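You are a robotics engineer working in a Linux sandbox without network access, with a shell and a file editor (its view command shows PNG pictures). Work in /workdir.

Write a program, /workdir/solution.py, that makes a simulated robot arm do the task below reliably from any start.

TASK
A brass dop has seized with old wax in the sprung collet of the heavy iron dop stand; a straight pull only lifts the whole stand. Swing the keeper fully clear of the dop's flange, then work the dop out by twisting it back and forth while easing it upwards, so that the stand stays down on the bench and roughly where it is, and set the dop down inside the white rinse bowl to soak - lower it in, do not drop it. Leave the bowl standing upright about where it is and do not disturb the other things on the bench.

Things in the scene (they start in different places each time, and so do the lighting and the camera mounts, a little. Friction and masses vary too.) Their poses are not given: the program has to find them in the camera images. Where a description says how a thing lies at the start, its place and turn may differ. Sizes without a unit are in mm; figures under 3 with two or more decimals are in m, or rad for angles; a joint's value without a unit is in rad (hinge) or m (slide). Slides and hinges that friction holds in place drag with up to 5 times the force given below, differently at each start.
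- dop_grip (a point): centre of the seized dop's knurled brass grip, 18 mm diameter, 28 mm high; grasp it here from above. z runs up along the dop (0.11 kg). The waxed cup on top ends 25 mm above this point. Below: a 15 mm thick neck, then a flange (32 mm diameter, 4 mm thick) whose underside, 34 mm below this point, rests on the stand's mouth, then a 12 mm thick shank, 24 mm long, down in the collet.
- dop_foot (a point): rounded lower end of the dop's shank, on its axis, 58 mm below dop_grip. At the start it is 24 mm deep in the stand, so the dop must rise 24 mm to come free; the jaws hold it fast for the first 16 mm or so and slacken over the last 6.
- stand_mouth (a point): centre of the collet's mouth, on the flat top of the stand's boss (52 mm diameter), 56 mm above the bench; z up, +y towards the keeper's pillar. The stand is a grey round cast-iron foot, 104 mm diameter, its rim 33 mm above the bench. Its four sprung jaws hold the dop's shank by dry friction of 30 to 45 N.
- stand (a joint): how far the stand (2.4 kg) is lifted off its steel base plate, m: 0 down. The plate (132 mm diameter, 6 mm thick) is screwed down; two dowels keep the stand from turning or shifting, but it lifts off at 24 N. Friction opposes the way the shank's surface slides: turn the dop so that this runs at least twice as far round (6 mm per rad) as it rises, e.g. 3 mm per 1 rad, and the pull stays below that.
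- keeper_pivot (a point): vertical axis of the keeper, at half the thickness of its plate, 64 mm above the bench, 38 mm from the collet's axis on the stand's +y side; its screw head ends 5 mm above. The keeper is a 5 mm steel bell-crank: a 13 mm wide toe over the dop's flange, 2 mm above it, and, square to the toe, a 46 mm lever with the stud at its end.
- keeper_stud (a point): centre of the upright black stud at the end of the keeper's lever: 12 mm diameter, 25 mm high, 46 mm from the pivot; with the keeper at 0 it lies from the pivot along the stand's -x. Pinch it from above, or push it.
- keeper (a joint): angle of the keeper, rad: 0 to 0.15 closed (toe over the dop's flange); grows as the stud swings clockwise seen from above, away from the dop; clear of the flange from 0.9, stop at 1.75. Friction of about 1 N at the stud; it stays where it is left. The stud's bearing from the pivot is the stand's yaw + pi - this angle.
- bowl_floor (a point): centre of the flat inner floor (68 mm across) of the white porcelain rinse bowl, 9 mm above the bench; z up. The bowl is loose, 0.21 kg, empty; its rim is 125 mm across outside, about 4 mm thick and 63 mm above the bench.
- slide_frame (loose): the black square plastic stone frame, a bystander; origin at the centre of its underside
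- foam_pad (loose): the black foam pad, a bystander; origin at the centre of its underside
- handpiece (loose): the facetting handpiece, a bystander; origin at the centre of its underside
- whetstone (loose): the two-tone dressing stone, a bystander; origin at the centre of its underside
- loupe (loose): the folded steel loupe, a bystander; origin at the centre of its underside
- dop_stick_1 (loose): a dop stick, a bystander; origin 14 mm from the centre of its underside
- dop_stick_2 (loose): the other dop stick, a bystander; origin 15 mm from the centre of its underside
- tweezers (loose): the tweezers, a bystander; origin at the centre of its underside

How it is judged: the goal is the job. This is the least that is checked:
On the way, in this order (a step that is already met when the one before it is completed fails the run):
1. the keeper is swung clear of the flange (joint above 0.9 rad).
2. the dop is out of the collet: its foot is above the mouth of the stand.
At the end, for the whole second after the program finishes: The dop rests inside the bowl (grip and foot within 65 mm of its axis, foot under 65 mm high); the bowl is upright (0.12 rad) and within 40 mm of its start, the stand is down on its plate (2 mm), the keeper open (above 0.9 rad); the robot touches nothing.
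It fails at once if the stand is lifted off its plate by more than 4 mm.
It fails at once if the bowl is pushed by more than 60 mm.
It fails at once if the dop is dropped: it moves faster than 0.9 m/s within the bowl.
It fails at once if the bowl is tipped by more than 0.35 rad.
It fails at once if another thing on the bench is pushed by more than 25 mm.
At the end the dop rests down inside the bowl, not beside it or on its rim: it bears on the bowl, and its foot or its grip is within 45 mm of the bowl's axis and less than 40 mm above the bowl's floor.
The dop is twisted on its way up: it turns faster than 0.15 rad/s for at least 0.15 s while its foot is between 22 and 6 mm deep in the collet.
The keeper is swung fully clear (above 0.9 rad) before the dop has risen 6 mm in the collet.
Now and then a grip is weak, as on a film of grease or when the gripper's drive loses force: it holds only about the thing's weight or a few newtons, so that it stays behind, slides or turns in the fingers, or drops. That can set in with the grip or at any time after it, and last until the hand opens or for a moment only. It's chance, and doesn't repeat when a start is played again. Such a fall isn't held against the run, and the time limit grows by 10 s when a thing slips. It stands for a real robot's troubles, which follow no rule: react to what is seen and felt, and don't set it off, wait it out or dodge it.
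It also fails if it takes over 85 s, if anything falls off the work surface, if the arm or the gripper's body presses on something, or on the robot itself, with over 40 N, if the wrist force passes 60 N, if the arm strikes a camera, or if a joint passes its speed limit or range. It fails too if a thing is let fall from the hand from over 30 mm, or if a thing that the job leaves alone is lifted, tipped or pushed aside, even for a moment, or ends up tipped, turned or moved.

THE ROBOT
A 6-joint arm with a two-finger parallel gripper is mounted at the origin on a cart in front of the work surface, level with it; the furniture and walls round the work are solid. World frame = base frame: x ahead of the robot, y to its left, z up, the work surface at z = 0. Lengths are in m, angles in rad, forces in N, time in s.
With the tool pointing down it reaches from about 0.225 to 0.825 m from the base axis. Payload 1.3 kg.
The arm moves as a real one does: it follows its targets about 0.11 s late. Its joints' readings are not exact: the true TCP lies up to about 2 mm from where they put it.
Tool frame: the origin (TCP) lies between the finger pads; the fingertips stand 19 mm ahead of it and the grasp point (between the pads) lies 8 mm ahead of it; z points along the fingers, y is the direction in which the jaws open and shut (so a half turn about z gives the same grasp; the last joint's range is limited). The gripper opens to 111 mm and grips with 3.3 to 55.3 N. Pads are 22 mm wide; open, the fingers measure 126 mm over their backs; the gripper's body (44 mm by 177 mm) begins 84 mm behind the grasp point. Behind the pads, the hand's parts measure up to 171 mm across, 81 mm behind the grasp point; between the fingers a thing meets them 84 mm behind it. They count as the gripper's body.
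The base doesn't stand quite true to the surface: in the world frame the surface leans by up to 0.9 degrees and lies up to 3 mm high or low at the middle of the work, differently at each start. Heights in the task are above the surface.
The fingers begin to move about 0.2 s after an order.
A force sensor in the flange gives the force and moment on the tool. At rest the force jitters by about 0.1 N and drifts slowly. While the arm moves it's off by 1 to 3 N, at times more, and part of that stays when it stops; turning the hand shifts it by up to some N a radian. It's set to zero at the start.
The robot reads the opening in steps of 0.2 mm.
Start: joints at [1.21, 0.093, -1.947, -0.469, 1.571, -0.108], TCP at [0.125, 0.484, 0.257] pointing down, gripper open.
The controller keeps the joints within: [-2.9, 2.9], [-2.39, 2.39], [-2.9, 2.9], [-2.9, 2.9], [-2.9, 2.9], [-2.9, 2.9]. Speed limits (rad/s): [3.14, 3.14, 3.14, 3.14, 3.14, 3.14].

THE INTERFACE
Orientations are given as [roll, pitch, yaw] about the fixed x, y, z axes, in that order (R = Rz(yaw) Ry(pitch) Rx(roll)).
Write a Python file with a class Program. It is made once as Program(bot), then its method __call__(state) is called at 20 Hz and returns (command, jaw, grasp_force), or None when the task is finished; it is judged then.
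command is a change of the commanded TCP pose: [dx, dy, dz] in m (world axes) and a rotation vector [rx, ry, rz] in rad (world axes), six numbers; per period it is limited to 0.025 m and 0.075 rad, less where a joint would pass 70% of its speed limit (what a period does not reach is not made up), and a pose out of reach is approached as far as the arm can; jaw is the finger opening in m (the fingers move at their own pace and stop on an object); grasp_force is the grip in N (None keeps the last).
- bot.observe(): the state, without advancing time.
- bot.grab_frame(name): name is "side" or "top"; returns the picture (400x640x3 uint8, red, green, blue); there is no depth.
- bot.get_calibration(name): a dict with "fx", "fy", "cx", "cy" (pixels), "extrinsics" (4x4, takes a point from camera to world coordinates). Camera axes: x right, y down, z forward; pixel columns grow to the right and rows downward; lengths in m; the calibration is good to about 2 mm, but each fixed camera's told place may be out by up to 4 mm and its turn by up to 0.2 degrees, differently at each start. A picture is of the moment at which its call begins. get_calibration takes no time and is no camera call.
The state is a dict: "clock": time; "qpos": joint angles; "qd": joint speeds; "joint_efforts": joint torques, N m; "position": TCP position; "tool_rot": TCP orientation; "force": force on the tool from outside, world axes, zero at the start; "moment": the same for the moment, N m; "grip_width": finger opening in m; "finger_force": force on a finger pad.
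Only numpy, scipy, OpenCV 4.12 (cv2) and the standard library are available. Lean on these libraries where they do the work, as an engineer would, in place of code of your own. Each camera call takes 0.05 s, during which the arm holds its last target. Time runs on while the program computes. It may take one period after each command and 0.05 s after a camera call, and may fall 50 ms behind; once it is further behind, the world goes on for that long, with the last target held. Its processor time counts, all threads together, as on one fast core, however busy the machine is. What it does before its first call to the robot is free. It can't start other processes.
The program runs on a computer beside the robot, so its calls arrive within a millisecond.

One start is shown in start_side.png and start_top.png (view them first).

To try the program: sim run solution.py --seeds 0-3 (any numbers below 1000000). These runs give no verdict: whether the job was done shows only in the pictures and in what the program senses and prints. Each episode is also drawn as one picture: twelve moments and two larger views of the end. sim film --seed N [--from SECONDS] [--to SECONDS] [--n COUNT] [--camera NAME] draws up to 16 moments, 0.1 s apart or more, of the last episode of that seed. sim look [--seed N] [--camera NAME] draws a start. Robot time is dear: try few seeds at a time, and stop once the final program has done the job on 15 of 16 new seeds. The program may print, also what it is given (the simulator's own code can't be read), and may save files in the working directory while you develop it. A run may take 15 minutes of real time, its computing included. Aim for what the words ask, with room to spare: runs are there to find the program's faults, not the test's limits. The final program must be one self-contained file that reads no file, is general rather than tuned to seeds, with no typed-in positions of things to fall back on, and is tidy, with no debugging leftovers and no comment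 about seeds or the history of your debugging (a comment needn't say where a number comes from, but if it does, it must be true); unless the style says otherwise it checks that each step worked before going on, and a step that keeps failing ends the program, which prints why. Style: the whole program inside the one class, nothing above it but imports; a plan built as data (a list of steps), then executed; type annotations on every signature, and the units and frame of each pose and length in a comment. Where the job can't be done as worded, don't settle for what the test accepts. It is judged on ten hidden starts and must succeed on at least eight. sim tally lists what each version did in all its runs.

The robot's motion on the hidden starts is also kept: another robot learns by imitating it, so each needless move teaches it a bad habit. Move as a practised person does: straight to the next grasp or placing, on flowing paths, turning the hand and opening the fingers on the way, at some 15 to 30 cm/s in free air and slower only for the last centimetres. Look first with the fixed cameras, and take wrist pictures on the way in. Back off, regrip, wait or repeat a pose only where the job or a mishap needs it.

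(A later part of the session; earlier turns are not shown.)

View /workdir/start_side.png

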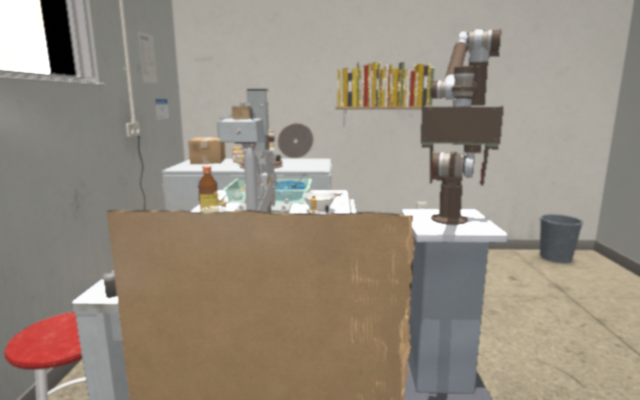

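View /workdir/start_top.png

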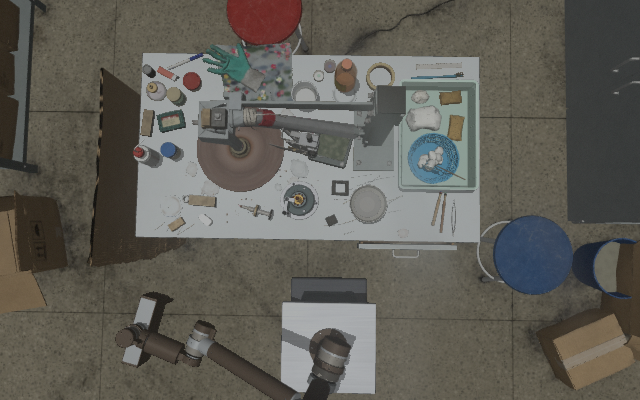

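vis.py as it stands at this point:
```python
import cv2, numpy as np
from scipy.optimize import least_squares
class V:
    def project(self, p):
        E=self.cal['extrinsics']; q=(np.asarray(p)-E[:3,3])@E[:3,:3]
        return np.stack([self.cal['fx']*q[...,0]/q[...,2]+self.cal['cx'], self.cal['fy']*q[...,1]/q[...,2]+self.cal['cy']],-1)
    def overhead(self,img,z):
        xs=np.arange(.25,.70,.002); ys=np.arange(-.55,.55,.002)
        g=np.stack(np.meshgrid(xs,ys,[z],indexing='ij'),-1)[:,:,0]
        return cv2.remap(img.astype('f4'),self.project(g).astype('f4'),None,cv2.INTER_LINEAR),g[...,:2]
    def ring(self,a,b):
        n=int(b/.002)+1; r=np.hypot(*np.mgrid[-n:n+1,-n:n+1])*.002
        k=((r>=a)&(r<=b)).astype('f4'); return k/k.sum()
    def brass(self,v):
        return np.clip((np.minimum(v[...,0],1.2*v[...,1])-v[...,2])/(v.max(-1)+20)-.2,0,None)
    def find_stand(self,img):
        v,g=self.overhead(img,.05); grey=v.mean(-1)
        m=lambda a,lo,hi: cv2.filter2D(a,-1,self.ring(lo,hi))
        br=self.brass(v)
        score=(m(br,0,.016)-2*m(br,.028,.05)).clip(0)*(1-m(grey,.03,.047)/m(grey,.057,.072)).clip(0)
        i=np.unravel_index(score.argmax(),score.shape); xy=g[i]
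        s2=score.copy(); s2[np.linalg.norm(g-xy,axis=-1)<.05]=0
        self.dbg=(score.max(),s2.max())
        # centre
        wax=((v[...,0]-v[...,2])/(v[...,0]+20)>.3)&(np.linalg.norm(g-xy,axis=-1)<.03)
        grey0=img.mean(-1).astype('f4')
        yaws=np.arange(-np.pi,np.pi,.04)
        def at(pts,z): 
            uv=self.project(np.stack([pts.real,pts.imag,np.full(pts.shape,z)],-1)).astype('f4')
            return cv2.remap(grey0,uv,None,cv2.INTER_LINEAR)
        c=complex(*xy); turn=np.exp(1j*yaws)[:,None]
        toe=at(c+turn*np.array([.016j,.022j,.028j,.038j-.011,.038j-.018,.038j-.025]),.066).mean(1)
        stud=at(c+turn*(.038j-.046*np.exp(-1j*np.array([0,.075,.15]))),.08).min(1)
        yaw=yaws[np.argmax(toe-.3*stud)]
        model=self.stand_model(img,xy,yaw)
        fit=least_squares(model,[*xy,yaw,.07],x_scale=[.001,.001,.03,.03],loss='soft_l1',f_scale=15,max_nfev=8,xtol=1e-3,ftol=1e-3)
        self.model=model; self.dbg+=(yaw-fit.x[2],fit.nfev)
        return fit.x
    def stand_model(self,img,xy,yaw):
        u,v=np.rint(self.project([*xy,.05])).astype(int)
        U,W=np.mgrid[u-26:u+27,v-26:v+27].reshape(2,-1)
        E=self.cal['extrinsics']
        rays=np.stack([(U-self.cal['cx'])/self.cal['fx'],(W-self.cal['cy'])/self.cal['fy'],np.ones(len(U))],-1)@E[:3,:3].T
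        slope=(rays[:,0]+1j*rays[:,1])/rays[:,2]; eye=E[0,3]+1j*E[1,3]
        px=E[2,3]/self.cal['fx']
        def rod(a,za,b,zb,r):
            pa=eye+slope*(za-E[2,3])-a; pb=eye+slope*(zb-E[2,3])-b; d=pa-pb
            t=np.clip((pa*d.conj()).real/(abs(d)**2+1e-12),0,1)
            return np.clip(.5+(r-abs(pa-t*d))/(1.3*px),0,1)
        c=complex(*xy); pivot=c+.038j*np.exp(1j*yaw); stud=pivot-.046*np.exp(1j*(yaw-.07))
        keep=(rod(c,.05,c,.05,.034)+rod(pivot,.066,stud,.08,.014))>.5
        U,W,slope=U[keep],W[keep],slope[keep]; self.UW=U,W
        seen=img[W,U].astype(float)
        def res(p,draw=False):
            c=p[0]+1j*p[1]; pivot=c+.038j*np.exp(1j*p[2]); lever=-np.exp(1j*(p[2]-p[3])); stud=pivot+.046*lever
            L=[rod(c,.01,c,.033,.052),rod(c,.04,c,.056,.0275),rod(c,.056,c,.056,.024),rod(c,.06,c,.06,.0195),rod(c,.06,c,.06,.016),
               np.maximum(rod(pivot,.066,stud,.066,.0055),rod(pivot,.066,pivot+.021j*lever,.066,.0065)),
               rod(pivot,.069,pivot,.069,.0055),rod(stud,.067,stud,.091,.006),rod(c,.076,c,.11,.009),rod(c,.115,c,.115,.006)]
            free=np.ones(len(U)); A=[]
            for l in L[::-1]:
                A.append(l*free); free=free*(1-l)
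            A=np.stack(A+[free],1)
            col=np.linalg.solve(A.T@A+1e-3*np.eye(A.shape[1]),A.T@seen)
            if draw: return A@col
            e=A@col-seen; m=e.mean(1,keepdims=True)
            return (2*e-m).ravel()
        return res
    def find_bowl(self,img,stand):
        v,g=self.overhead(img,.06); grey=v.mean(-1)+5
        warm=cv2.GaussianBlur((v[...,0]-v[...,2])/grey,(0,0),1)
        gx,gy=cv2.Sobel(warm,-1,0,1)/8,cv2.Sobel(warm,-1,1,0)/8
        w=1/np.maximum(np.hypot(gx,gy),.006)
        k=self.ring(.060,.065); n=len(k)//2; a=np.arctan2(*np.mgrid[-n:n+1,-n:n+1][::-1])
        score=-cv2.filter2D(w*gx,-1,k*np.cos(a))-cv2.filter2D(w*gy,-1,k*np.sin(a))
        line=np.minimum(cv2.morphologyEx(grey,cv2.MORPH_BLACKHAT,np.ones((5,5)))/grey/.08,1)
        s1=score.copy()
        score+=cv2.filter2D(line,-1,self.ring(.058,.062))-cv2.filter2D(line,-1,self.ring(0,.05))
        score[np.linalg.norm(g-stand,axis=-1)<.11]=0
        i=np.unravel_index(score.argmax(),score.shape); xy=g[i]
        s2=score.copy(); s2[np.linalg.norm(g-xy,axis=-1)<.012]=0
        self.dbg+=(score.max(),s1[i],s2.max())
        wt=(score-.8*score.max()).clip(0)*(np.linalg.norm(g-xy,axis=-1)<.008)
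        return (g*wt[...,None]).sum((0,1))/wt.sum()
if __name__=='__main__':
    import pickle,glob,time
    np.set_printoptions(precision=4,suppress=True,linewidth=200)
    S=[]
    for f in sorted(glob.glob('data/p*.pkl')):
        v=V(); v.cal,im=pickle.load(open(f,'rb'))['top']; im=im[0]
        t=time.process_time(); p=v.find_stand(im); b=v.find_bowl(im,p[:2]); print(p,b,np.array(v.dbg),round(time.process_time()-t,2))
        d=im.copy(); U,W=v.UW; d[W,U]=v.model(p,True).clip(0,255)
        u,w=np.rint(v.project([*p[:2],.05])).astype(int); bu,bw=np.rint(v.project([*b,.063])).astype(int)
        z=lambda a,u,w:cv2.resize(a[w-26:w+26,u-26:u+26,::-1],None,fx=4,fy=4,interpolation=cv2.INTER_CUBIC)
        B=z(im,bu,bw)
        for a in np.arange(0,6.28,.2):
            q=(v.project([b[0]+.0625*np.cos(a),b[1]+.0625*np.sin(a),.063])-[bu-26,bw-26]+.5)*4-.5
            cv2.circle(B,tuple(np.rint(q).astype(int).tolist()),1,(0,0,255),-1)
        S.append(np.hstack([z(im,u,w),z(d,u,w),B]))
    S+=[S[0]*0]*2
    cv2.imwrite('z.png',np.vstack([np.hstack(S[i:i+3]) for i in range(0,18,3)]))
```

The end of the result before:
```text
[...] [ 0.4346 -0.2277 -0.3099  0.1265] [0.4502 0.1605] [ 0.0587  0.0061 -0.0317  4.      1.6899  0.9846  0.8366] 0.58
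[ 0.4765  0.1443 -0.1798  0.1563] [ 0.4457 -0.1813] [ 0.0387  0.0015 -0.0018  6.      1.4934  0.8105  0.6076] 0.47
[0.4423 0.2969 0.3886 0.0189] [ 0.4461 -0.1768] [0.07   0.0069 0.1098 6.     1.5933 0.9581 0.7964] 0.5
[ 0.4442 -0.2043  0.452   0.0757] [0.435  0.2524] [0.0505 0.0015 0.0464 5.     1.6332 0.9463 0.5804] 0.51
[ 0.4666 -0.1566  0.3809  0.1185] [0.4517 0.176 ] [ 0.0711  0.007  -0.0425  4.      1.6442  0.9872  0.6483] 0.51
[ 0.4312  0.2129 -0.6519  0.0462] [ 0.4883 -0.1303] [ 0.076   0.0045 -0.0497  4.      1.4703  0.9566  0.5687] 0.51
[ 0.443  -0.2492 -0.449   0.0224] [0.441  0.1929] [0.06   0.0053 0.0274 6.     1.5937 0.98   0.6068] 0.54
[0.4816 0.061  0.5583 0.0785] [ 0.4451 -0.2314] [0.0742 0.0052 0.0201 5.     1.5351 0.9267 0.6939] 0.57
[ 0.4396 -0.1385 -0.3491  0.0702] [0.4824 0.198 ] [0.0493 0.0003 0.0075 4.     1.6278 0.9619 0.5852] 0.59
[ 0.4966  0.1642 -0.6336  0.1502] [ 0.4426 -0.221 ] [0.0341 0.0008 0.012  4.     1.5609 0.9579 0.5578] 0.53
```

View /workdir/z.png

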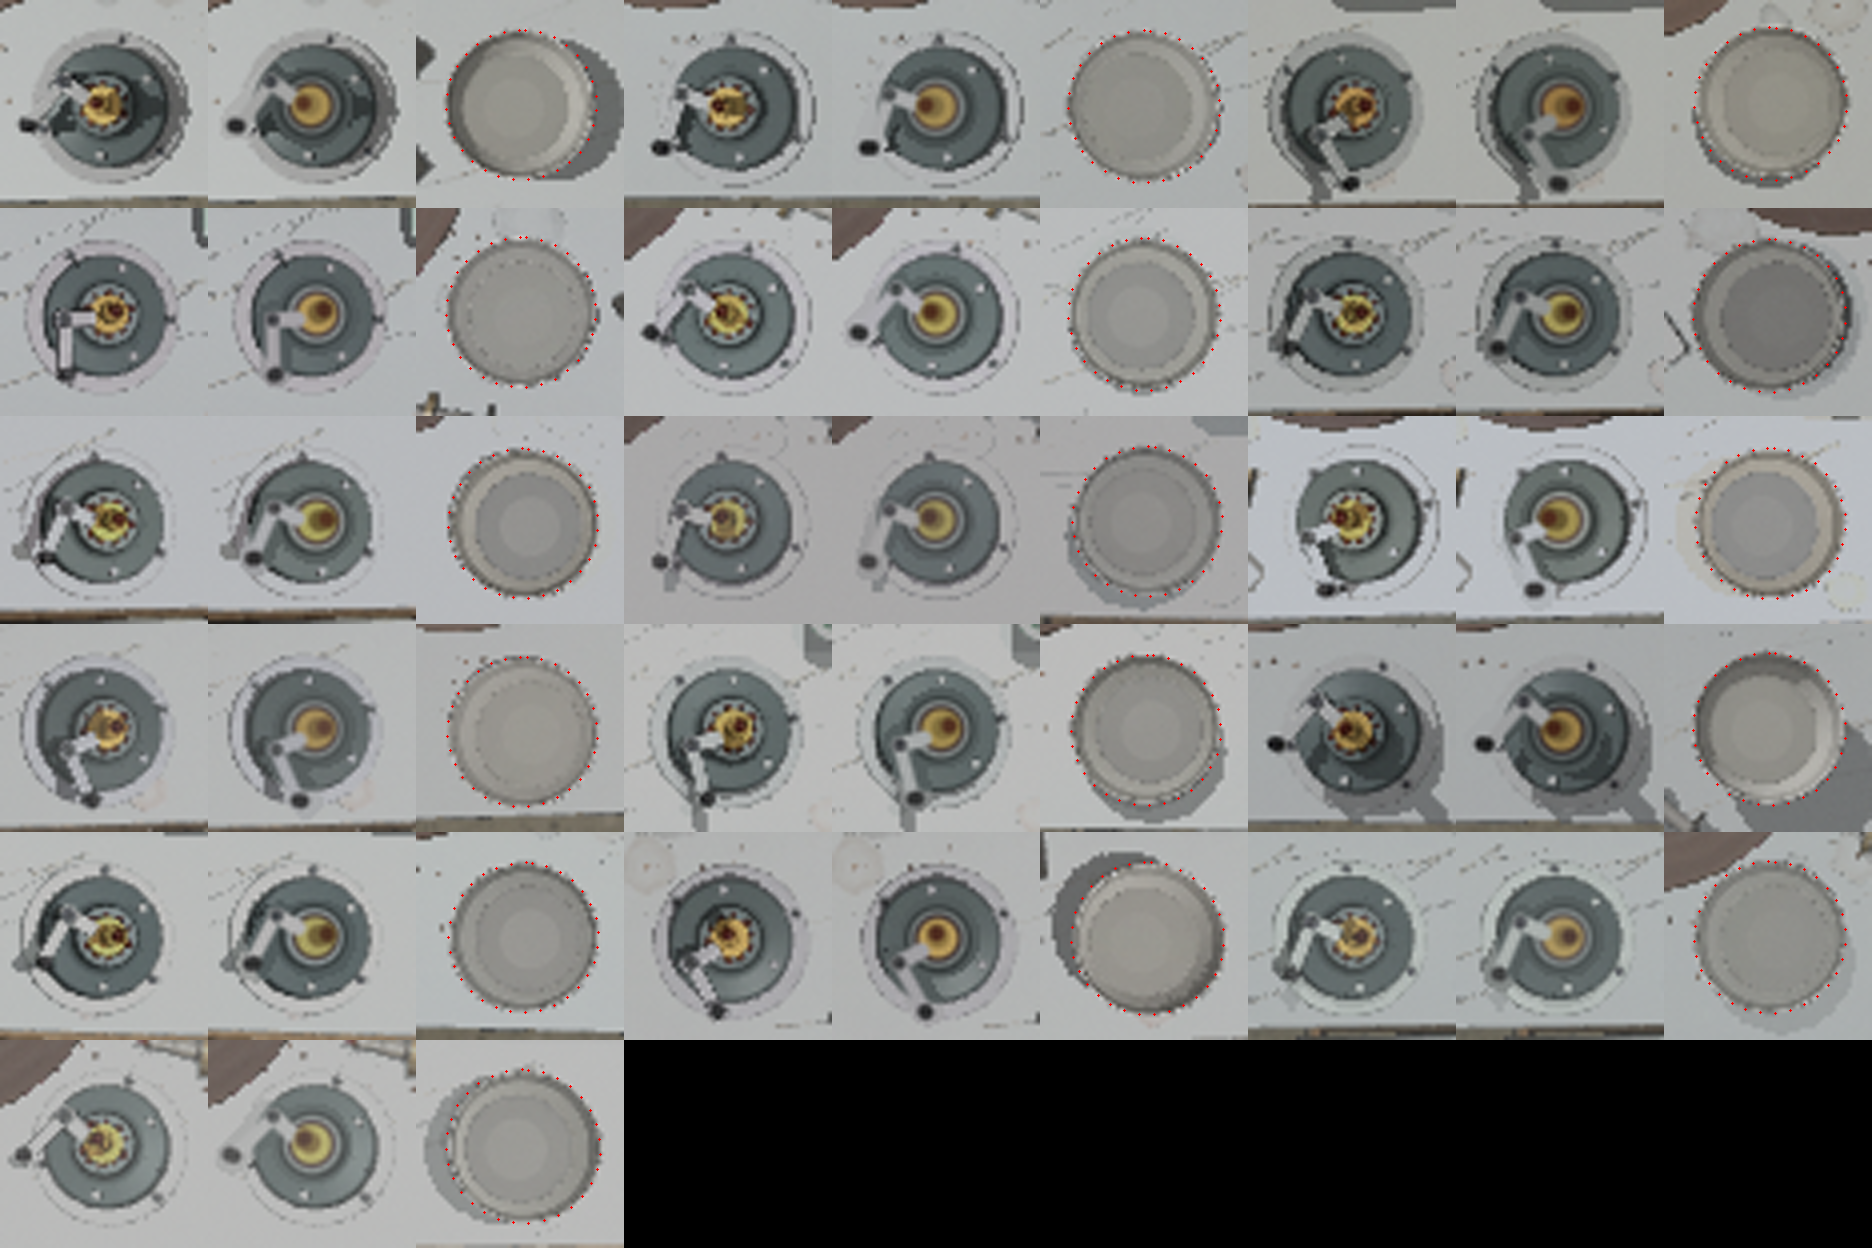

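```bash
cd /workdir; python3 - <<'E'
s=open('vis.py').read(); s=s[:s.index("if __name__")]
s+='''
from scipy.spatial.transform import Rotation as Rot
import pickle
class Program(V):
    def __init__(s,bot):
        s.bot=bot; s.log=[]; s.pics=[]; s.g=s.run(); s.jaw=.111; s.f=10; s.tag=''
    def __call__(s,st):
        s.st=st
        try: c=next(s.g)
        except StopIteration:
            pickle.dump((s.log,s.pics,s.cal,s.bot.get_calibration('side')),open('data/ex.pkl','wb')); return None
        s.log.append(dict(st,cmd=s.p.copy(),R=s.R.as_matrix(),jaw=s.jaw,tag=s.tag))
        return c,s.jaw,s.f
    def to(s,p,R):
        c=np.r_[p-s.p,(R*s.R.inv()).as_rotvec()]; s.p=np.array(p); s.R=R; return c
    def move(s,p,R,T):
        p0,R0=s.p.copy(),s.R; rv=(R*R0.inv()).as_rotvec(); n=int(T*20)
        for i in range(1,n+1):
            u=.5-.5*np.cos(np.pi*i/n); yield s.to(p0+u*(np.array(p)-p0),Rot.from_rotvec(rv*u)*R0)
    def wait(s,T):
        for i in range(int(T*20)): yield np.zeros(6)
    def pic(s): s.pics.append((s.bot.observe(),s.bot.grab_frame('top'),s.bot.grab_frame('side')))
    def run(s):
        s.cal=s.bot.get_calibration('top'); im=s.bot.grab_frame('top')
        x,y,yaw,k=s.find_stand(im); b=s.find_bowl(im,np.array([x,y])); st=s.bot.observe(); print(x,y,yaw,k,b,st)
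        s.p=st['position'].copy(); s.R=Rot.from_euler('xyz',st['tool_rot'])
        D=lambda a:Rot.from_euler('xyz',[np.pi,0,a])
        yield from s.wait(.5)
        c=complex(x,y); pv=c+.038j*np.exp(1j*yaw); stud=pv-.046*np.exp(1j*(yaw-k)); a=yaw-k+np.pi/2
        s.jaw=.04; s.tag='go'
        yield from s.move([stud.real,stud.imag,.17],D(a),2); yield from s.wait(.5); s.pic()
        yield from s.move([stud.real,stud.imag,.095],D(a),1); yield from s.wait(.5); s.pic()
        s.jaw=0; s.f=8; s.tag='pinch'; yield from s.wait(1.5)
        r=np.array([-np.cos(yaw-k),-np.sin(yaw-k),0]); s.tag='comply'
        for i in range(30): yield s.to(s.p+r*(s.st['force']@r)*.00004,s.R)
        p=s.p.copy(); s.tag='steps'
        for d in (.001,0,-.001,0):
            yield s.to(p+r*d,s.R); yield from s.wait(.5)
        s.jaw=.04; s.tag='leave'; yield from s.wait(.7)
        yield from s.move([stud.real,stud.imag,.2],D(a),1)
        yield from s.move([b[0],b[1],.2],D(0),2); yield from s.wait(.3); s.pic()
        s.tag='tilt'
        yield from s.move([b[0]-.02,b[1],.13],Rot.from_rotvec([0,-.8,0])*D(0),1.5); yield from s.wait(.5); s.pic()
'''
open('ex.py','w').write(s)
E
sim run ex.py --seeds 3; ls pics; python3 - <<'E'
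import pickle,numpy as np
np.set_printoptions(precision=2,suppress=True,linewidth=220)
L=pickle.load(open('/workdir/data/ex.pkl','rb'))[0]
for l in L[::2]: print('%.2f'%l['clock'],l['tag'],l['cmd']*1e3,(l['position']-l['cmd'])*1e3,l['force'],l['moment'],'%.1f %.1f'%(l['grip_width']*1e3,l['finger_force']),l['qpos'])
E
```

```text
seed 3: ran (17.9 s, 0.45 s of it while the program computed)
  peaks (forces smoothed over 0.04 s; joint_speed as a share of its limit): {'wrist_N': 17.23, 'joint_speed': 0.63}
  printed:
    0.48010197825395884 -0.14815524761225451 0.12712181661040053 0.1193801853940218 [0.52485784 0.11104371] {'clock': 0.5, 'qpos': array([ 1.20606194,  0.10434221, -1.94768974, -0.45902322,  1.56498628,
           -0.10760601]), 'qd': array([ 0.00070232,  0.00822853, -0.00386537,  0.0048906 ,  0.00692248,
            0.0002242 ]), 'joint_efforts': array([ 1.57187213e-01, -1.08139447e+01,  1.19615560e+01, -1.83667971e+00,
            7.45619259e-03, -2.37820151e-03]), 'position': array([0.12764477, 0.48151772, 0.24996049]), 'tool_rot': array([3.13820217, 0.02270789, 1.31369398]), 'force': array([-0.15954552, -0.43193847, -0.19629724]), 'moment': array([-0.0184863 , -0.00043126, -0.00599976]), 'finger_force': 0.0, 'grip_width': 0.1111}
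seed 3 drawn, picture: /workdir/pics/film_17_3.png
1 run
film_17_3.png
0.00  [127.64 481.52 249.96] [-0.11 -0.2  -0.31] [0. 0. 0.] [-0.01  0.    0.01] 111.1 0.0 [ 1.21  0.1  -1.95 -0.46  1.57 -0.11]
0.60  [127.64 481.52 249.96] [0.02 0.07 0.09] [-0.16  0.05  0.07] [ 0.01 -0.   -0.01] 111.1 0.0 [ 1.21  0.1  -1.95 -0.46  1.57 -0.11]
0.70  [127.64 481.52 249.96] [-0.04 -0.05 -0.09] [-0.06 -0.33 -0.19] [-0.    0.   -0.01] 111.1 0.0 [ 1.21  0.1  -1.95 -0.46  1.57 -0.11]
0.80  [127.64 481.52 249.96] [-0.05 -0.05 -0.09] [-0.01 -0.24 -0.66] [-0.   -0.01 -0.  ] 111.1 0.0 [ 1.21  0.1  -1.95 -0.46  1.57 -0.11]
0.90  [127.64 481.52 249.96] [-0.02  0.05  0.07] [-0.03 -0.04 -0.25] [-0.   -0.01  0.  ] 111.1 0.0 [ 1.21  0.1  -1.95 -0.46  1.57 -0.11]
1.00 go [128.11 480.6  249.84] [-0.48  0.9   0.1 ] [ 0.04 -0.19 -0.5 ] [ 0.01  0.01 -0.  ] 111.1 0.0 [ 1.21  0.1  -1.95 -0.46  1.56 -0.11]
1.10 go [131.81 473.33 248.86] [-4.21  8.14  1.  ] [ 0.14 -0.22 -0.42] [-0.02 -0.01 -0.01] 111.1 0.0 [ 1.21  0.1  -1.95 -0.46  1.57 -0.11]
1.20 go [139.13 458.97 246.92] [-12.24  22.31   6.14] [-0.81  0.77 -0.21] [0.08 0.09 0.01] 111.1 0.0 [ 1.2   0.1  -1.95 -0.47  1.58 -0.12]
1.30 go [149.87 437.87 244.07] [-19.34  32.78   9.95] [-0.26  0.19 -0.16] [ 0.01  0.   -0.01] 101.2 0.0 [ 1.19  0.07 -1.98 -0.48  1.57 -0.14]
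1.40 go [163.78 410.56 240.38] [-24.8  42.1  11.7] [ 0.04  0.05 -0.4 ] [ 0.02 -0.01  0.  ] 86.1 0.0 [ 1.16  0.04 -2.02 -0.49  1.57 -0.18]
1.50 go [180.52 377.7  235.95] [-28.64  50.71  13.35] [-1.03  0.5  -1.1 ] [ 0.02 -0.01  0.  ] 70.3 0.0 [ 1.11 -0.01 -2.08 -0.5   1.58 -0.24]
1.60 go [199.66 340.1  230.87] [-32.4   58.48  14.78] [-0.79 -0.47  1.55] [ 0.01  0.   -0.01] 54.3 0.0 [ 1.05 -0.06 -2.14 -0.51  1.58 -0.32]
1.70 go [220.75 298.69 225.28] [-34.88  64.77  16.02] [0.19 0.64 1.36] [0.02 0.02 0.01] 42.2 0.0 [ 0.96 -0.11 -2.21 -0.52  1.58 -0.42]
1.80 go [243.26 254.49 219.31] [-36.43  69.57  17.03] [-0.12 -0.16 -0.26] [-0.    0.02  0.  ] 40.2 0.0 [ 0.86 -0.17 -2.27 -0.53  1.58 -0.55]
1.90 go [266.63 208.59 213.12] [-37.33  72.96  17.74] [-0.17 -0.73 -1.72] [-0.03 -0.01 -0.01] 40.0 0.0 [ 0.73 -0.22 -2.33 -0.54  1.58 -0.69]
2.00 go [290.3  162.11 206.84] [-37.89  75.55  18.22] [-0.86  0.71  0.83] [-0.02  0.01 -0.  ] 40.0 0.0 [ 0.59 -0.26 -2.37 -0.54  1.58 -0.85]
2.10 go [313.67 116.21 200.65] [-37.83  76.74  18.51] [-1.75  0.02  0.36] [-0.02  0.01 -0.  ] 40.0 0.0 [ 0.44 -0.28 -2.4  -0.56  1.58 -1.02]
2.20 go [336.18  72.01 194.68] [-37.44  75.7   19.22] [-0.89  0.49 -0.59] [-0.02  0.07 -0.01] 40.0 0.0 [ 0.29 -0.28 -2.42 -0.57  1.58 -1.19]
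2.30 go [357.27  30.6  189.09] [-35.44  73.38  20.46] [ 1.37 -0.24  0.06] [-0.01  0.    0.  ] 40.0 0.0 [ 0.15 -0.26 -2.43 -0.6   1.58 -1.36]
2.40 go [376.42  -7.   184.02] [-36.31  67.17  16.22] [-0.77 -0.55  1.17] [-0.04  0.03  0.01] 40.0 0.0 [ 0.01 -0.21 -2.42 -0.64  1.58 -1.51]
2.50 go [393.15 -39.86 179.58] [-33.54  58.13  14.99] [-0.36 -3.18 -0.23] [-0.23 -0.02  0.  ] 40.0 0.0 [-0.1  -0.16 -2.4  -0.67  1.58 -1.64]
2.60 go [407.06 -67.17 175.89] [-29.75  52.27  14.01] [ 0.12  0.22 -1.41] [-0.01 -0.02 -0.01] 40.0 0.0 [-0.19 -0.1  -2.37 -0.69  1.59 -1.74]
2.70 go [417.81 -88.27 173.04] [-25.68  42.51  12.86] [ 0.5   0.52 -1.53] [-0.02 -0.03  0.02] 40.0 0.0 [-0.26 -0.04 -2.34 -0.71  1.58 -1.82]
2.80 go [ 425.12 -102.63  171.1 ] [-21.03  32.59  11.54] [-0.03 -0.79 -0.69] [-0.05 -0.03  0.  ] 40.0 0.0 [-0.31  0.   -2.31 -0.72  1.58 -1.88]
2.90 go [ 428.82 -109.9   170.12] [-16.    22.18  10.08] [-0.59 -0.18 -1.12] [-0.07 -0.02  0.  ] 40.0 0.0 [-0.34  0.04 -2.28 -0.73  1.58 -1.92]
3.00 go [ 429.29 -110.82  170.  ] [-10.57  12.69   8.91] [-0.48 -0.43 -0.58] [-0.06 -0.02  0.01] 40.0 0.0 [-0.36  0.06 -2.26 -0.74  1.59 -1.95]
3.10 go [ 429.29 -110.82  170.  ] [-7.72  9.12  8.54] [-0.78 -0.24 -0.29] [-0.04  0.01 -0.01] 40.0 0.0 [-0.37  0.07 -2.25 -0.74  1.59 -1.95]
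3.20 go [ 429.29 -110.82  170.  ] [-6.83  8.8   8.35] [-0.33  0.16 -0.19] [-0.02  0.   -0.01] 40.0 0.0 [-0.37  0.07 -2.25 -0.74  1.59 -1.95]
3.30 go [ 429.29 -110.82  170.  ] [-6.39  8.77  8.32] [-0.41 -0.08 -0.25] [-0.04  0.02 -0.  ] 40.0 0.0 [-0.37  0.07 -2.25 -0.74  1.59 -1.95]
3.40 go [ 429.29 -110.82  170.  ] [-6.11  8.77  8.31] [-0.55 -0.05 -0.38] [-0.03  0.02  0.01] 40.0 0.0 [-0.37  0.07 -2.25 -0.74  1.59 -1.95]
3.50 go [ 429.29 -110.82  169.54] [-5.95  8.77  8.77] [-0.62 -0.02 -0.3 ] [-0.03  0.01  0.01] 40.0 0.0 [-0.37  0.07 -2.25 -0.74  1.59 -1.95]
3.70 go [ 429.29 -110.82  165.91] [-5.58  8.71 12.34] [-0.8   0.09 -0.28] [-0.03  0.02 -0.  ] 40.0 0.0 [-0.37  0.07 -2.25 -0.74  1.59 -1.95]
3.80 go [ 429.29 -110.82  159.02] [-3.95  8.09 18.52] [-0.49  0.59 -0.13] [-0.03 -0.01  0.01] 40.0 0.0 [-0.37  0.08 -2.25 -0.75  1.59 -1.95]
3.90 go [ 429.29 -110.82  149.52] [-2.05  7.38 24.44] [-0.04  0.07  0.94] [-0.03 -0.01  0.01] 40.0 0.0 [-0.37  0.09 -2.26 -0.77  1.59 -1.95]
4.00 go [ 429.29 -110.82  138.37] [-3.3   7.88 25.82] [-0.12 -0.35  0.31] [-0.01  0.02 -0.01] 40.0 0.0 [-0.37  0.11 -2.27 -0.8   1.59 -1.95]
4.10 go [ 429.29 -110.82  126.63] [-3.18  7.83 27.2 ] [-0.33 -0.01  0.51] [-0.03  0.01  0.01] 40.0 0.0 [-0.37  0.13 -2.29 -0.84  1.59 -1.95]
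4.20 go [ 429.29 -110.82  115.48] [-3.28  7.85 26.68] [ 0.7   0.23 -0.07] [-0.01  0.02  0.  ] 40.0 0.0 [-0.37  0.16 -2.3  -0.89  1.59 -1.95]
4.30 go [ 429.29 -110.82  105.98] [-3.28  7.86 24.66] [0.02 0.05 0.21] [-0.02  0.    0.01] 40.0 0.0 [-0.37  0.19 -2.32 -0.93  1.59 -1.95]
4.40 go [ 429.29 -110.82   99.09] [-3.37  7.88 21.15] [-0.2  -0.01  0.13] [-0.01 -0.    0.01] 40.0 0.0 [-0.37  0.22 -2.33 -0.97  1.59 -1.95]
4.50 go [ 429.29 -110.82   95.46] [-3.45  7.92 16.57] [-0.59  0.19 -0.17] [-0.02 -0.01 -0.01] 40.0 0.0 [-0.37  0.24 -2.34 -1.01  1.59 -1.95]
4.60 go [ 429.29 -110.82   95.  ] [-4.11  8.16 11.46] [-0.25  0.13  0.02] [-0.02  0.    0.01] 40.0 0.0 [-0.37  0.26 -2.35 -1.03  1.59 -1.95]
4.70 go [ 429.29 -110.82   95.  ] [-4.66  8.41  9.28] [-0.45  0.47  0.16] [-0.03  0.    0.01] 40.0 0.0 [-0.37  0.26 -2.35 -1.03  1.59 -1.95]
4.80 go [ 429.29 -110.82   95.  ] [-4.89  8.48  8.95] [-0.53  0.25 -0.27] [-0.02  0.01 -0.01] 40.0 0.0 [-0.37  0.27 -2.35 -1.04  1.59 -1.95]
4.90 go [ 429.29 -110.82   95.  ] [-5.18  8.59  8.75] [-0.73  0.34 -0.01] [-0.01  0.01 -0.01] 40.0 0.0 [-0.37  0.27 -2.35 -1.04  1.59 -1.95]
5.00 go [ 429.29 -110.82   95.  ] [-5.37  8.66  8.62] [-0.66  0.28 -0.35] [-0.02 -0.   -0.  ] 40.0 0.0 [-0.37  0.27 -2.35 -1.04  1.59 -1.95]
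5.10 pinch [ 429.29 -110.82   95.  ] [-5.49  8.7   8.55] [-0.34  0.16 -0.03] [-0.03  0.    0.  ] 40.0 0.0 [-0.37  0.27 -2.35 -1.04  1.59 -1.95]
5.30 pinch [ 429.29 -110.82   95.  ] [-5.57  8.8   8.48] [-0.49  0.27 -0.29] [-0.03  0.    0.01] 40.0 0.0 [-0.37  0.27 -2.35 -1.04  1.59 -1.95]
5.40 pinch [ 429.29 -110.82   95.  ] [-5.61  8.75  8.48] [-0.38  0.3  -0.07] [-0.01  0.    0.02] 40.0 0.0 [-0.37  0.27 -2.35 -1.04  1.59 -1.95]
5.50 pinch [ 429.29 -110.82   95.  ] [-5.68  8.57  8.43] [-0.43  0.2  -0.32] [-0.03  0.01  0.  ] 30.1 0.0 [-0.37  0.27 -2.35 -1.04  1.59 -1.95]
5.60 pinch [ 429.29 -110.82   95.  ] [-3.32  9.16  9.3 ] [ 9.37 -3.4  -7.25] [-0.67 -1.66 -0.04] 15.2 3.9 [-0.37  0.27 -2.35 -1.04  1.6  -1.95]
5.70 pinch [ 429.29 -110.82   95.  ] [-1.58 11.84  9.6 ] [13.32 -3.77 -9.79] [-0.89 -2.73 -0.06] 10.5 8.0 [-0.37  0.27 -2.35 -1.05  1.61 -1.95]
5.80 pinch [ 429.29 -110.82   95.  ] [-1.53 11.93  9.56] [13.23 -3.32 -9.01] [-0.7  -2.63 -0.07] 10.5 8.0 [-0.37  0.27 -2.35 -1.05  1.61 -1.95]
5.90 pinch [ 429.29 -110.82   95.  ] [-1.54 11.94  9.56] [12.97 -3.24 -8.95] [-0.71 -2.61 -0.08] 10.5 8.0 [-0.37  0.27 -2.35 -1.05  1.61 -1.95]
6.00 pinch [ 429.29 -110.82   95.  ] [-1.54 11.95  9.57] [12.94 -3.37 -9.14] [-0.72 -2.62 -0.07] 10.5 8.0 [-0.37  0.27 -2.35 -1.05  1.61 -1.95]
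6.10 pinch [ 429.29 -110.82   95.  ] [-1.56 11.95  9.53] [13.15 -3.41 -9.11] [-0.72 -2.62 -0.06] 10.5 8.0 [-0.37  0.27 -2.35 -1.05  1.61 -1.95]
6.20 pinch [ 429.29 -110.82   95.  ] [-1.56 11.94  9.55] [13.22 -3.32 -8.88] [-0.72 -2.62 -0.07] 10.5 8.0 [-0.37  0.27 -2.35 -1.05  1.61 -1.95]
6.30 pinch [ 429.29 -110.82   95.  ] [-1.55 11.96  9.55] [13.12 -3.43 -8.93] [-0.71 -2.63 -0.06] 10.5 8.0 [-0.37  0.27 -2.35 -1.05  1.61 -1.95]
6.40 pinch [ 429.29 -110.82   95.  ] [-1.53 11.94  9.57] [13.26 -3.29 -9.  ] [-0.7  -2.65 -0.06] 10.5 8.0 [-0.37  0.27 -2.35 -1.05  1.61 -1.95]
6.50 pinch [ 429.29 -110.82   95.  ] [-1.55 11.95  9.54] [13.19 -3.08 -9.07] [-0.71 -2.61 -0.06] 10.5 8.0 [-0.37  0.27 -2.35 -1.05  1.61 -1.95]
6.60 pinch [ 429.29 -110.82   95.  ] [-1.54 11.92  9.56] [13.08 -3.17 -8.89] [-0.71 -2.63 -0.07] 10.5 8.0 [-0.37  0.27 -2.35 -1.05  1.61 -1.95]
6.70 comply [ 429.81 -110.81   95.  ] [-2.07 11.94  9.55] [13.12 -3.27 -8.8 ] [-0.72 -2.6  -0.07] 10.5 8.0 [-0.37  0.27 -2.35 -1.05  1.61 -1.95]
6.80 comply [ 430.86 -110.81   95.  ] [-3.1  11.92  9.55] [12.96 -3.44 -8.73] [-0.69 -2.58 -0.07] 10.5 8.0 [-0.37  0.27 -2.35 -1.05  1.61 -1.95]
6.90 comply [ 431.63 -110.8    95.  ] [-3.73 11.89  9.36] [ 8.81 -1.98 -4.63] [-0.43 -1.78 -0.06] 10.5 8.0 [-0.37  0.27 -2.35 -1.04  1.61 -1.95]
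7.00 comply [ 432.14 -110.8    95.  ] [-4.13 11.89  9.25] [ 5.77 -1.42 -1.51] [-0.32 -1.17 -0.04] 10.5 8.0 [-0.37  0.27 -2.35 -1.04  1.61 -1.95]
7.10 comply [ 432.48 -110.79   95.  ] [-4.37 11.88  9.21] [ 3.88 -0.86  0.35] [-0.22 -0.81 -0.03] 10.5 8.0 [-0.37  0.27 -2.35 -1.04  1.61 -1.95]
7.20 comply [ 432.77 -110.79   95.  ] [-4.62 11.92  9.11] [ 3.41 -0.71  1.42] [-0.15 -0.73 -0.04] 10.5 8.0 [-0.36  0.27 -2.35 -1.04  1.6  -1.94]
7.30 comply [ 433.   -110.79   95.  ] [-4.79 11.96  9.04] [ 2.27 -0.29  2.83] [-0.03 -0.51 -0.03] 10.5 8.0 [-0.36  0.27 -2.35 -1.04  1.6  -1.94]
7.40 comply [ 433.11 -110.79   95.  ] [-4.89 11.93  8.93] [1.05 0.63 4.49] [ 0.15 -0.29 -0.01] 10.5 8.0 [-0.36  0.27 -2.34 -1.04  1.6  -1.94]
7.50 comply [ 433.16 -110.79   95.  ] [-4.89 11.92  8.89] [0.48 1.29 5.72] [ 0.24 -0.12 -0.  ] 10.5 8.0 [-0.36  0.27 -2.34 -1.03  1.6  -1.94]
7.60 comply [ 433.17 -110.79   95.  ] [-4.91 11.93  8.9 ] [0.08 1.38 6.04] [ 0.27 -0.09 -0.03] 10.5 8.0 [-0.36  0.27 -2.34 -1.03  1.6  -1.94]
7.70 comply [ 433.17 -110.79   95.  ] [-4.91 11.9   8.89] [-0.01  1.4   6.12] [ 0.29 -0.07 -0.03] 10.5 8.0 [-0.36  0.27 -2.34 -1.03  1.6  -1.94]
7.80 comply [ 433.18 -110.79   95.  ] [-4.93 11.9   8.87] [0.04 1.34 6.01] [ 0.3  -0.06 -0.03] 10.5 8.0 [-0.36  0.27 -2.34 -1.03  1.6  -1.94]
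7.90 comply [ 433.18 -110.79   95.  ] [-4.93 11.93  8.87] [-0.11  1.56  6.17] [ 0.28 -0.07 -0.03] 10.5 8.0 [-0.36  0.27 -2.34 -1.03  1.6  -1.94]
8.00 comply [ 433.18 -110.79   95.  ] [-4.9  11.9   8.89] [0.08 1.59 6.15] [ 0.28 -0.05 -0.03] 10.5 8.0 [-0.36  0.27 -2.34 -1.03  1.6  -1.94]
8.10 comply [ 433.19 -110.79   95.  ] [-4.93 11.91  8.89] [0.15 1.51 6.  ] [ 0.29 -0.08 -0.03] 10.5 8.0 [-0.36  0.27 -2.34 -1.03  1.6  -1.94]
8.20 steps [ 432.19 -110.8    95.  ] [-3.94 11.93  8.88] [0.14 1.56 6.07] [ 0.3  -0.07 -0.03] 10.5 8.0 [-0.36  0.27 -2.34 -1.03  1.6  -1.94]
8.30 steps [ 432.19 -110.8    95.  ] [-3.92 11.9   8.89] [-0.07  1.76  6.35] [ 0.33 -0.05 -0.02] 10.5 8.0 [-0.36  0.27 -2.34 -1.03  1.6  -1.94]
8.40 steps [ 432.19 -110.8    95.  ] [-3.94 11.86  8.87] [-0.01  1.83  6.37] [ 0.4  -0.06 -0.03] 10.5 8.0 [-0.36  0.27 -2.34 -1.03  1.6  -1.94]
8.50 steps [ 432.19 -110.8    95.  ] [-3.93 11.87  8.89] [-0.11  1.8   6.18] [ 0.38 -0.07 -0.03] 10.5 8.0 [-0.36  0.27 -2.34 -1.03  1.6  -1.94]
8.60 steps [ 432.19 -110.8    95.  ] [-3.94 11.87  8.87] [-0.01  1.89  6.25] [ 0.38 -0.06 -0.02] 10.5 8.0 [-0.36  0.27 -2.34 -1.03  1.6  -1.94]
8.70 steps [ 432.19 -110.8    95.  ] [-3.95 11.88  8.87] [-0.07  1.86  6.16] [ 0.39 -0.07 -0.05] 10.5 8.0 [-0.36  0.27 -2.34 -1.03  1.6  -1.94]
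8.80 steps [ 433.19 -110.79   95.  ] [-4.95 11.86  8.87] [0.   2.   6.29] [ 0.4  -0.06 -0.03] 10.5 8.0 [-0.36  0.27 -2.34 -1.03  1.6  -1.94]
8.90 steps [ 433.19 -110.79   95.  ] [-4.94 11.84  8.86] [-0.02  1.92  6.14] [ 0.4  -0.06 -0.03] 10.5 8.0 [-0.36  0.27 -2.34 -1.03  1.6  -1.94]
9.00 steps [ 433.19 -110.79   95.  ] [-4.95 11.85  8.87] [0.23 1.84 6.14] [ 0.4  -0.07 -0.03] 10.5 8.0 [-0.36  0.27 -2.34 -1.03  1.6  -1.94]
9.10 steps [ 433.19 -110.79   95.  ] [-4.95 11.87  8.86] [0.09 1.98 6.27] [ 0.39 -0.07 -0.03] 10.5 8.0 [-0.36  0.27 -2.34 -1.03  1.6  -1.94]
9.20 steps [ 433.19 -110.79   95.  ] [-4.95 11.85  8.87] [0.03 1.8  5.95] [ 0.39 -0.06 -0.02] 10.5 8.0 [-0.36  0.27 -2.34 -1.03  1.6  -1.94]
9.30 steps [ 434.19 -110.78   95.  ] [-5.93 11.85  8.89] [-0.05  2.04  6.38] [ 0.38 -0.06 -0.02] 10.5 8.0 [-0.36  0.27 -2.34 -1.03  1.6  -1.94]
9.40 steps [ 434.19 -110.78   95.  ] [-5.89 11.66  8.81] [-1.73  2.12  8.16] [ 0.45  0.3  -0.02] 10.5 8.0 [-0.36  0.27 -2.34 -1.03  1.6  -1.94]
9.50 steps [ 434.19 -110.78   95.  ] [-5.87 11.38  8.75] [-2.82  2.27  9.41] [ 0.47  0.52 -0.03] 10.5 8.0 [-0.36  0.27 -2.34 -1.03  1.6  -1.94]
9.60 steps [ 434.19 -110.78   95.  ] [-5.88 11.32  8.73] [-3.08  2.26  9.47] [ 0.46  0.54 -0.02] 10.5 8.0 [-0.36  0.27 -2.34 -1.03  1.6  -1.94]
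9.70 steps [ 434.19 -110.78   95.  ] [-5.86 11.3   8.75] [-3.23  2.32  9.35] [ 0.48  0.55 -0.02] 10.5 8.0 [-0.36  0.27 -2.34 -1.03  1.6  -1.94]
9.80 steps [ 434.19 -110.78   95.  ] [-5.88 11.32  8.73] [-2.86  2.28  9.33] [ 0.46  0.54 -0.01] 10.5 8.0 [-0.36  0.27 -2.34 -1.03  1.6  -1.94]
9.90 steps [ 433.19 -110.79   95.  ] [-4.86 11.33  8.73] [-2.93  2.37  9.49] [0.46 0.53 0.  ] 10.5 8.0 [-0.36  0.27 -2.34 -1.03  1.6  -1.94]
10.00 steps [ 433.19 -110.79   95.  ] [-4.87 11.32  8.74] [-2.99  2.34  9.28] [0.46 0.54 0.  ] 10.5 8.0 [-0.36  0.27 -2.34 -1.03  1.6  -1.94]
10.10 steps [ 433.19 -110.79   95.  ] [-4.87 11.32  8.73] [-2.62  2.46  9.35] [ 0.46  0.53 -0.02] 10.5 8.0 [-0.36  0.27 -2.34 -1.03  1.6  -1.94]
10.20 steps [ 433.19 -110.79   95.  ] [-4.87 11.32  8.75] [-2.98  2.23  9.45] [ 0.47  0.55 -0.  ] 10.5 8.0 [-0.36  0.27 -2.34 -1.03  1.6  -1.94]
10.30 steps [ 433.19 -110.79   95.  ] [-4.87 11.31  8.74] [-2.93  2.28  9.41] [ 0.44  0.53 -0.01] 10.5 8.0 [-0.36  0.27 -2.34 -1.03  1.6  -1.94]
10.40 leave [ 433.19 -110.79   95.  ] [-4.86 11.33  8.76] [-2.94  2.33  9.33] [ 0.45  0.54 -0.02] 10.5 8.0 [-0.36  0.27 -2.34 -1.03  1.6  -1.94]
10.50 leave [ 433.19 -110.79   95.  ] [-4.86 11.33  8.74] [-2.87  2.42  9.63] [ 0.45  0.55 -0.03] 10.5 8.0 [-0.36  0.27 -2.34 -1.03  1.6  -1.94]
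10.60 leave [ 433.19 -110.79   95.  ] [-4.86 11.34  8.75] [-2.87  2.51  9.4 ] [ 0.44  0.53 -0.02] 10.5 8.0 [-0.36  0.27 -2.34 -1.03  1.6  -1.94]
10.70 leave [ 433.19 -110.79   95.  ] [-7.4   9.41  6.57] [-0.81  0.24 -1.32] [-0.01  0.06  0.  ] 20.4 0.0 [-0.36  0.27 -2.34 -1.03  1.59 -1.95]
10.80 leave [ 433.19 -110.79   95.  ] [-7.83  7.64  6.58] [-0.56  0.4  -0.94] [-0.02  0.    0.  ] 34.9 0.0 [-0.37  0.27 -2.34 -1.03  1.58 -1.95]
10.90 leave [ 433.19 -110.79   95.  ] [-7.17  7.55  7.26] [-0.05 -0.33  0.22] [-0.02 -0.05  0.01] 39.4 0.0 [-0.37  0.27 -2.34 -1.03  1.58 -1.95]
11.00 leave [ 433.19 -110.79   95.  ] [-7.13  7.35  7.41] [ 0.26 -0.14  0.42] [-0.03 -0.02 -0.01] 40.0 0.0 [-0.37  0.27 -2.34 -1.03  1.58 -1.95]
11.10 leave [ 433.17 -110.79   95.65] [-7.47  7.35  6.34] [-0.36  0.13 -0.47] [-0.04  0.01 -0.  ] 40.0 0.0 [-0.37  0.27 -2.34 -1.03  1.58 -1.95]
11.20 leave [ 432.98 -110.79  100.72] [-7.22  7.27  1.28] [-0.48  0.46 -0.56] [-0.02  0.    0.02] 40.0 0.0 [-0.37  0.27 -2.34 -1.03  1.58 -1.95]
11.30 leave [ 432.62 -110.79  110.38] [-7.89  8.14 -7.38] [-0.7  -0.17 -1.64] [-0.03  0.02 -0.  ] 40.0 0.0 [-0.37  0.27 -2.34 -1.02  1.58 -1.95]
11.40 leave [ 432.13 -110.8   123.67] [ -7.5    8.45 -13.03] [-0.31  0.35 -1.43] [-0.04 -0.01 -0.  ] 40.0 0.0 [-0.37  0.25 -2.34 -0.99  1.59 -1.95]
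11.50 leave [ 431.55 -110.8   139.29] [ -7.     8.3  -16.81] [-0.53  0.24 -0.87] [-0.03 -0.01  0.01] 40.0 0.0 [-0.37  0.21 -2.32 -0.94  1.59 -1.95]
11.60 leave [ 430.93 -110.81  155.71] [ -6.77   8.26 -18.71] [-0.28 -0.   -0.72] [-0.02  0.01  0.02] 40.0 0.0 [-0.37  0.17 -2.31 -0.89  1.59 -1.95]
11.70 leave [ 430.35 -110.81  171.33] [ -6.58   8.22 -18.26] [-0.6   0.14 -0.26] [-0.01 -0.01  0.01] 40.0 0.0 [-0.37  0.13 -2.28 -0.83  1.59 -1.95]
11.80 leave [ 429.86 -110.81  184.62] [ -6.5    8.18 -15.49] [-0.97  0.41 -0.94] [-0.03 -0.    0.02] 40.0 0.0 [-0.37  0.09 -2.26 -0.77  1.59 -1.95]
11.90 leave [ 429.5  -110.82  194.28] [ -6.54   8.12 -10.68] [0.22 0.2  0.12] [-0.03  0.   -0.  ] 40.0 0.0 [-0.37  0.06 -2.24 -0.71  1.59 -1.95]
12.00 leave [ 429.31 -110.82  199.35] [-6.67  8.09 -4.31] [-0.18  0.56 -0.52] [-0.03 -0.01  0.  ] 40.0 0.0 [-0.37  0.04 -2.22 -0.67  1.59 -1.95]
12.10 leave [ 429.43 -110.48  200.  ] [-6.98  7.9   2.47] [-0.6  -0.14  0.09] [-0.03 -0.01  0.  ] 40.0 0.0 [-0.37  0.02 -2.21 -0.64  1.59 -1.95]
12.20 leave [ 430.61 -107.75  200.  ] [-7.82  5.36  5.95] [-0.65  0.01 -0.17] [-0.03 -0.    0.01] 40.0 0.0 [-0.37  0.02 -2.2  -0.63  1.59 -1.95]
12.30 leave [ 432.92 -102.37  200.  ] [-9.88 -0.02  6.72] [-0.89 -0.42 -0.24] [-0.08  0.03  0.  ] 40.0 0.0 [-0.37  0.02 -2.2  -0.63  1.59 -1.93]
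12.40 leave [436.33 -94.47 200.  ] [-11.96  -5.91   7.56] [-0.32 -0.21  0.25] [-0.03  0.   -0.01] 40.0 0.0 [-0.36  0.02 -2.2  -0.63  1.59 -1.89]
12.50 leave [440.73 -84.24 200.  ] [-14.24 -11.29   8.54] [ 0.2  -0.92 -0.15] [-0.06  0.01 -0.01] 40.0 0.0 [-0.35  0.02 -2.2  -0.63  1.59 -1.83]
12.60 leave [446.04 -71.93 200.  ] [-15.72 -13.98   9.99] [-0.52 -0.66  0.13] [-0.05  0.   -0.  ] 40.0 0.0 [-0.33  0.02 -2.19 -0.63  1.59 -1.74]
12.70 leave [452.1  -57.85 200.  ] [-16.83 -17.13  10.41] [-0.11  0.32 -0.58] [-0.05  0.02  0.01] 40.0 0.0 [-0.3   0.02 -2.19 -0.63  1.59 -1.63]
12.80 leave [458.78 -42.34 200.  ] [-17.64 -19.5   10.53] [-0.11 -0.99 -0.05] [-0.03  0.   -0.01] 40.0 0.0 [-0.27  0.03 -2.18 -0.64  1.59 -1.51]
12.90 leave [465.92 -25.78 200.  ] [-18.15 -21.36  10.6 ] [ 1.04 -0.12 -0.51] [-0.05  0.01 -0.  ] 40.0 0.0 [-0.23  0.04 -2.17 -0.64  1.59 -1.37]
13.00 leave [473.32  -8.59 200.  ] [-18.41 -22.57  10.63] [ 0.07 -0.5  -0.32] [-0.06  0.   -0.  ] 40.0 0.0 [-0.2   0.05 -2.16 -0.65  1.59 -1.22]
13.10 leave [480.82   8.82 200.  ] [-18.36 -23.06  10.66] [-0.   -1.22 -0.35] [-0.03  0.   -0.01] 40.0 0.0 [-0.16  0.07 -2.14 -0.65  1.59 -1.06]
13.20 leave [488.23  26.01 200.  ] [-18.1  -23.08  10.67] [-0.29 -0.6  -0.39] [-0.05  0.   -0.01] 40.0 0.0 [-0.12  0.09 -2.13 -0.65  1.59 -0.89]
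13.30 leave [495.36  42.56 200.  ] [-17.55 -22.47  10.72] [-0.9  -2.25 -0.3 ] [-0.04  0.01 -0.01] 40.0 0.0 [-0.08  0.1  -2.11 -0.66  1.59 -0.73]
13.40 leave [502.04  58.07 200.  ] [-16.78 -21.26  10.75] [-0.53 -1.73  0.64] [-0.04  0.01 -0.02] 40.0 0.0 [-0.04  0.12 -2.09 -0.66  1.58 -0.58]
13.50 leave [508.11  72.16 200.  ] [-15.62 -19.47  10.86] [ 1.1  -0.03 -0.45] [-0.03  0.    0.  ] 40.0 0.0 [-0.01  0.14 -2.06 -0.66  1.58 -0.43]
13.60 leave [513.41  84.47 200.  ] [-14.01 -17.02  11.21] [ 0.14 -2.06 -1.98] [-0.03  0.01 -0.01] 40.0 0.0 [ 0.02  0.16 -2.04 -0.66  1.58 -0.29]
13.70 leave [517.82  94.7  200.  ] [-12.19 -13.68  11.65] [-0.24 -1.68 -0.33] [-0.04  0.01 -0.02] 40.0 0.0 [ 0.05  0.18 -2.02 -0.66  1.58 -0.17]
13.80 leave [521.22 102.6  200.  ] [-10.89  -9.01  11.63] [-0.37 -2.13  0.51] [-0.03  0.01 -0.04] 40.0 0.0 [ 0.07  0.19 -2.   -0.65  1.58 -0.07]
13.90 leave [523.54 107.98 200.  ] [-9.65 -2.97 11.63] [ 0.06 -2.05 -0.69] [-0.02  0.03 -0.02] 40.0 0.0 [ 0.1   0.2  -1.99 -0.65  1.58  0.01]
14.00 leave [524.71 110.7  200.  ] [-8.57  4.01 11.67] [-0.48  0.17  0.13] [ 0.11  0.03 -0.02] 40.0 0.0 [ 0.11  0.21 -1.98 -0.65  1.59  0.07]
14.10 leave [524.86 111.04 200.  ] [-6.74  6.22 11.65] [-0.37 -1.66 -0.19] [-0.05 -0.   -0.01] 40.0 0.0 [ 0.12  0.22 -1.97 -0.65  1.58  0.1 ]
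14.20 leave [524.86 111.04 200.  ] [-6.07  8.14 10.99] [ 0.07 -1.36 -0.47] [ 0.01  0.03 -0.01] 40.0 0.0 [ 0.12  0.22 -1.97 -0.64  1.58  0.12]
14.30 leave [524.86 111.04 200.  ] [-5.88  8.1   9.91] [ 0.29 -1.92 -0.27] [-0.04  0.02 -0.02] 40.0 0.0 [ 0.12  0.22 -1.96 -0.64  1.58  0.12]
14.40 tilt [524.8  111.04 199.81] [-5.75  8.38  9.42] [ 0.24 -2.2  -0.31] [-0.04  0.02 -0.02] 40.0 0.0 [ 0.12  0.23 -1.96 -0.64  1.57  0.12]
14.60 tilt [524.37 111.04 198.29] [-5.31  8.7  10.24] [-0.22 -1.94 -0.3 ] [-0.04  0.   -0.01] 40.0 0.0 [ 0.13  0.23 -1.96 -0.64  1.57  0.12]
14.70 tilt [523.52 111.04 195.31] [-1.73  9.14 15.33] [ 0.04 -1.55  0.87] [-0.03 -0.01 -0.01] 40.0 0.0 [ 0.13  0.23 -1.97 -0.67  1.57  0.12]
14.80 tilt [522.29 111.04 191.01] [-1.07  9.16 16.4 ] [ 0.12 -2.41 -0.4 ] [-0.05  0.05 -0.02] 40.0 0.0 [ 0.13  0.23 -1.99 -0.72  1.57  0.12]
14.90 tilt [520.74 111.04 185.57] [-0.16  9.3  18.62] [-0.11 -2.16 -0.07] [-0.05  0.05 -0.04] 40.0 0.0 [ 0.13  0.23 -2.04 -0.8   1.56  0.13]
15.00 tilt [518.93 111.04 179.24] [ 0.58  9.45 20.81] [ 0.27 -1.8   0.04] [-0.04  0.08 -0.03] 40.0 0.0 [ 0.13  0.23 -2.09 -0.92  1.55  0.13]
15.10 tilt [516.94 111.04 172.28] [ 1.03  9.52 21.73] [ 0.35 -1.93  1.37] [-0.04  0.13 -0.03] 40.0 0.0 [ 0.14  0.24 -2.15 -1.06  1.54  0.13]
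15.20 tilt [514.86 111.04 165.  ] [ 1.47  9.63 22.18] [ 0.11 -1.82  1.1 ] [-0.04  0.18 -0.03] 40.0 0.0 [ 0.14  0.27 -2.22 -1.22  1.53  0.13]
15.30 tilt [512.78 111.04 157.72] [ 1.74  9.75 22.09] [-0.18 -2.58  0.44] [-0.05  0.24 -0.01] 40.0 0.0 [ 0.15  0.31 -2.28 -1.41  1.52  0.13]
15.40 tilt [510.79 111.04 150.76] [ 1.81  9.81 21.47] [ 0.38 -1.   -0.22] [-0.04  0.29 -0.03] 40.0 0.0 [ 0.15  0.37 -2.33 -1.6   1.51  0.13]
15.50 tilt [508.98 111.04 144.43] [ 1.64  9.86 20.4 ] [ 0.61 -1.45  0.82] [-0.02  0.31 -0.01] 40.0 0.0 [ 0.16  0.44 -2.38 -1.8   1.49  0.13]
15.60 tilt [507.43 111.04 138.99] [ 1.26  9.9  18.92] [-0.02 -1.33 -0.12] [-0.02  0.37 -0.02] 40.0 0.0 [ 0.17  0.52 -2.41 -1.99  1.48  0.13]
15.70 tilt [506.2  111.04 134.69] [ 0.66  9.87 17.06] [ 0.98 -2.24  0.39] [-0.02  0.4  -0.04] 40.0 0.0 [ 0.17  0.6  -2.43 -2.16  1.47  0.13]
15.80 tilt [505.35 111.04 131.71] [-0.08  9.85 14.93] [ 0.04 -1.93  0.52] [-0.01  0.42 -0.03] 40.0 0.0 [ 0.18  0.68 -2.44 -2.29  1.46  0.13]
15.90 tilt [504.91 111.04 130.19] [-0.92  9.84 12.61] [-0.77 -1.74  0.47] [-0.02  0.44 -0.04] 40.0 0.0 [ 0.18  0.73 -2.45 -2.39  1.45  0.12]
16.00 tilt [504.86 111.04 130.  ] [-1.67  9.81 10.45] [ 0.07 -2.05  0.5 ] [-0.03  0.46 -0.01] 40.0 0.0 [ 0.18  0.76 -2.45 -2.45  1.44  0.12]
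16.10 tilt [504.86 111.04 130.  ] [-2.41  9.62  9.7 ] [-0.28 -1.74  0.15] [-0.03  0.45 -0.03] 40.0 0.0 [ 0.18  0.78 -2.45 -2.47  1.44  0.12]
16.20 tilt [504.86 111.04 130.  ] [-3.51  9.31  9.45] [-0.16 -1.81  0.78] [-0.03  0.45 -0.04] 40.0 0.0 [ 0.18  0.78 -2.45 -2.48  1.44  0.12]
16.30 tilt [504.86 111.04 130.  ] [-4.37  9.1   9.17] [-0.04 -1.88  1.18] [-0.03  0.44 -0.03] 40.0 0.0 [ 0.18  0.78 -2.45 -2.48  1.44  0.12]
16.40 tilt [504.86 111.04 130.  ] [-4.93  8.93  8.89] [-0.4  -2.05  0.89] [-0.01  0.45 -0.02] 40.0 0.0 [ 0.18  0.78 -2.46 -2.48  1.44  0.12]
```

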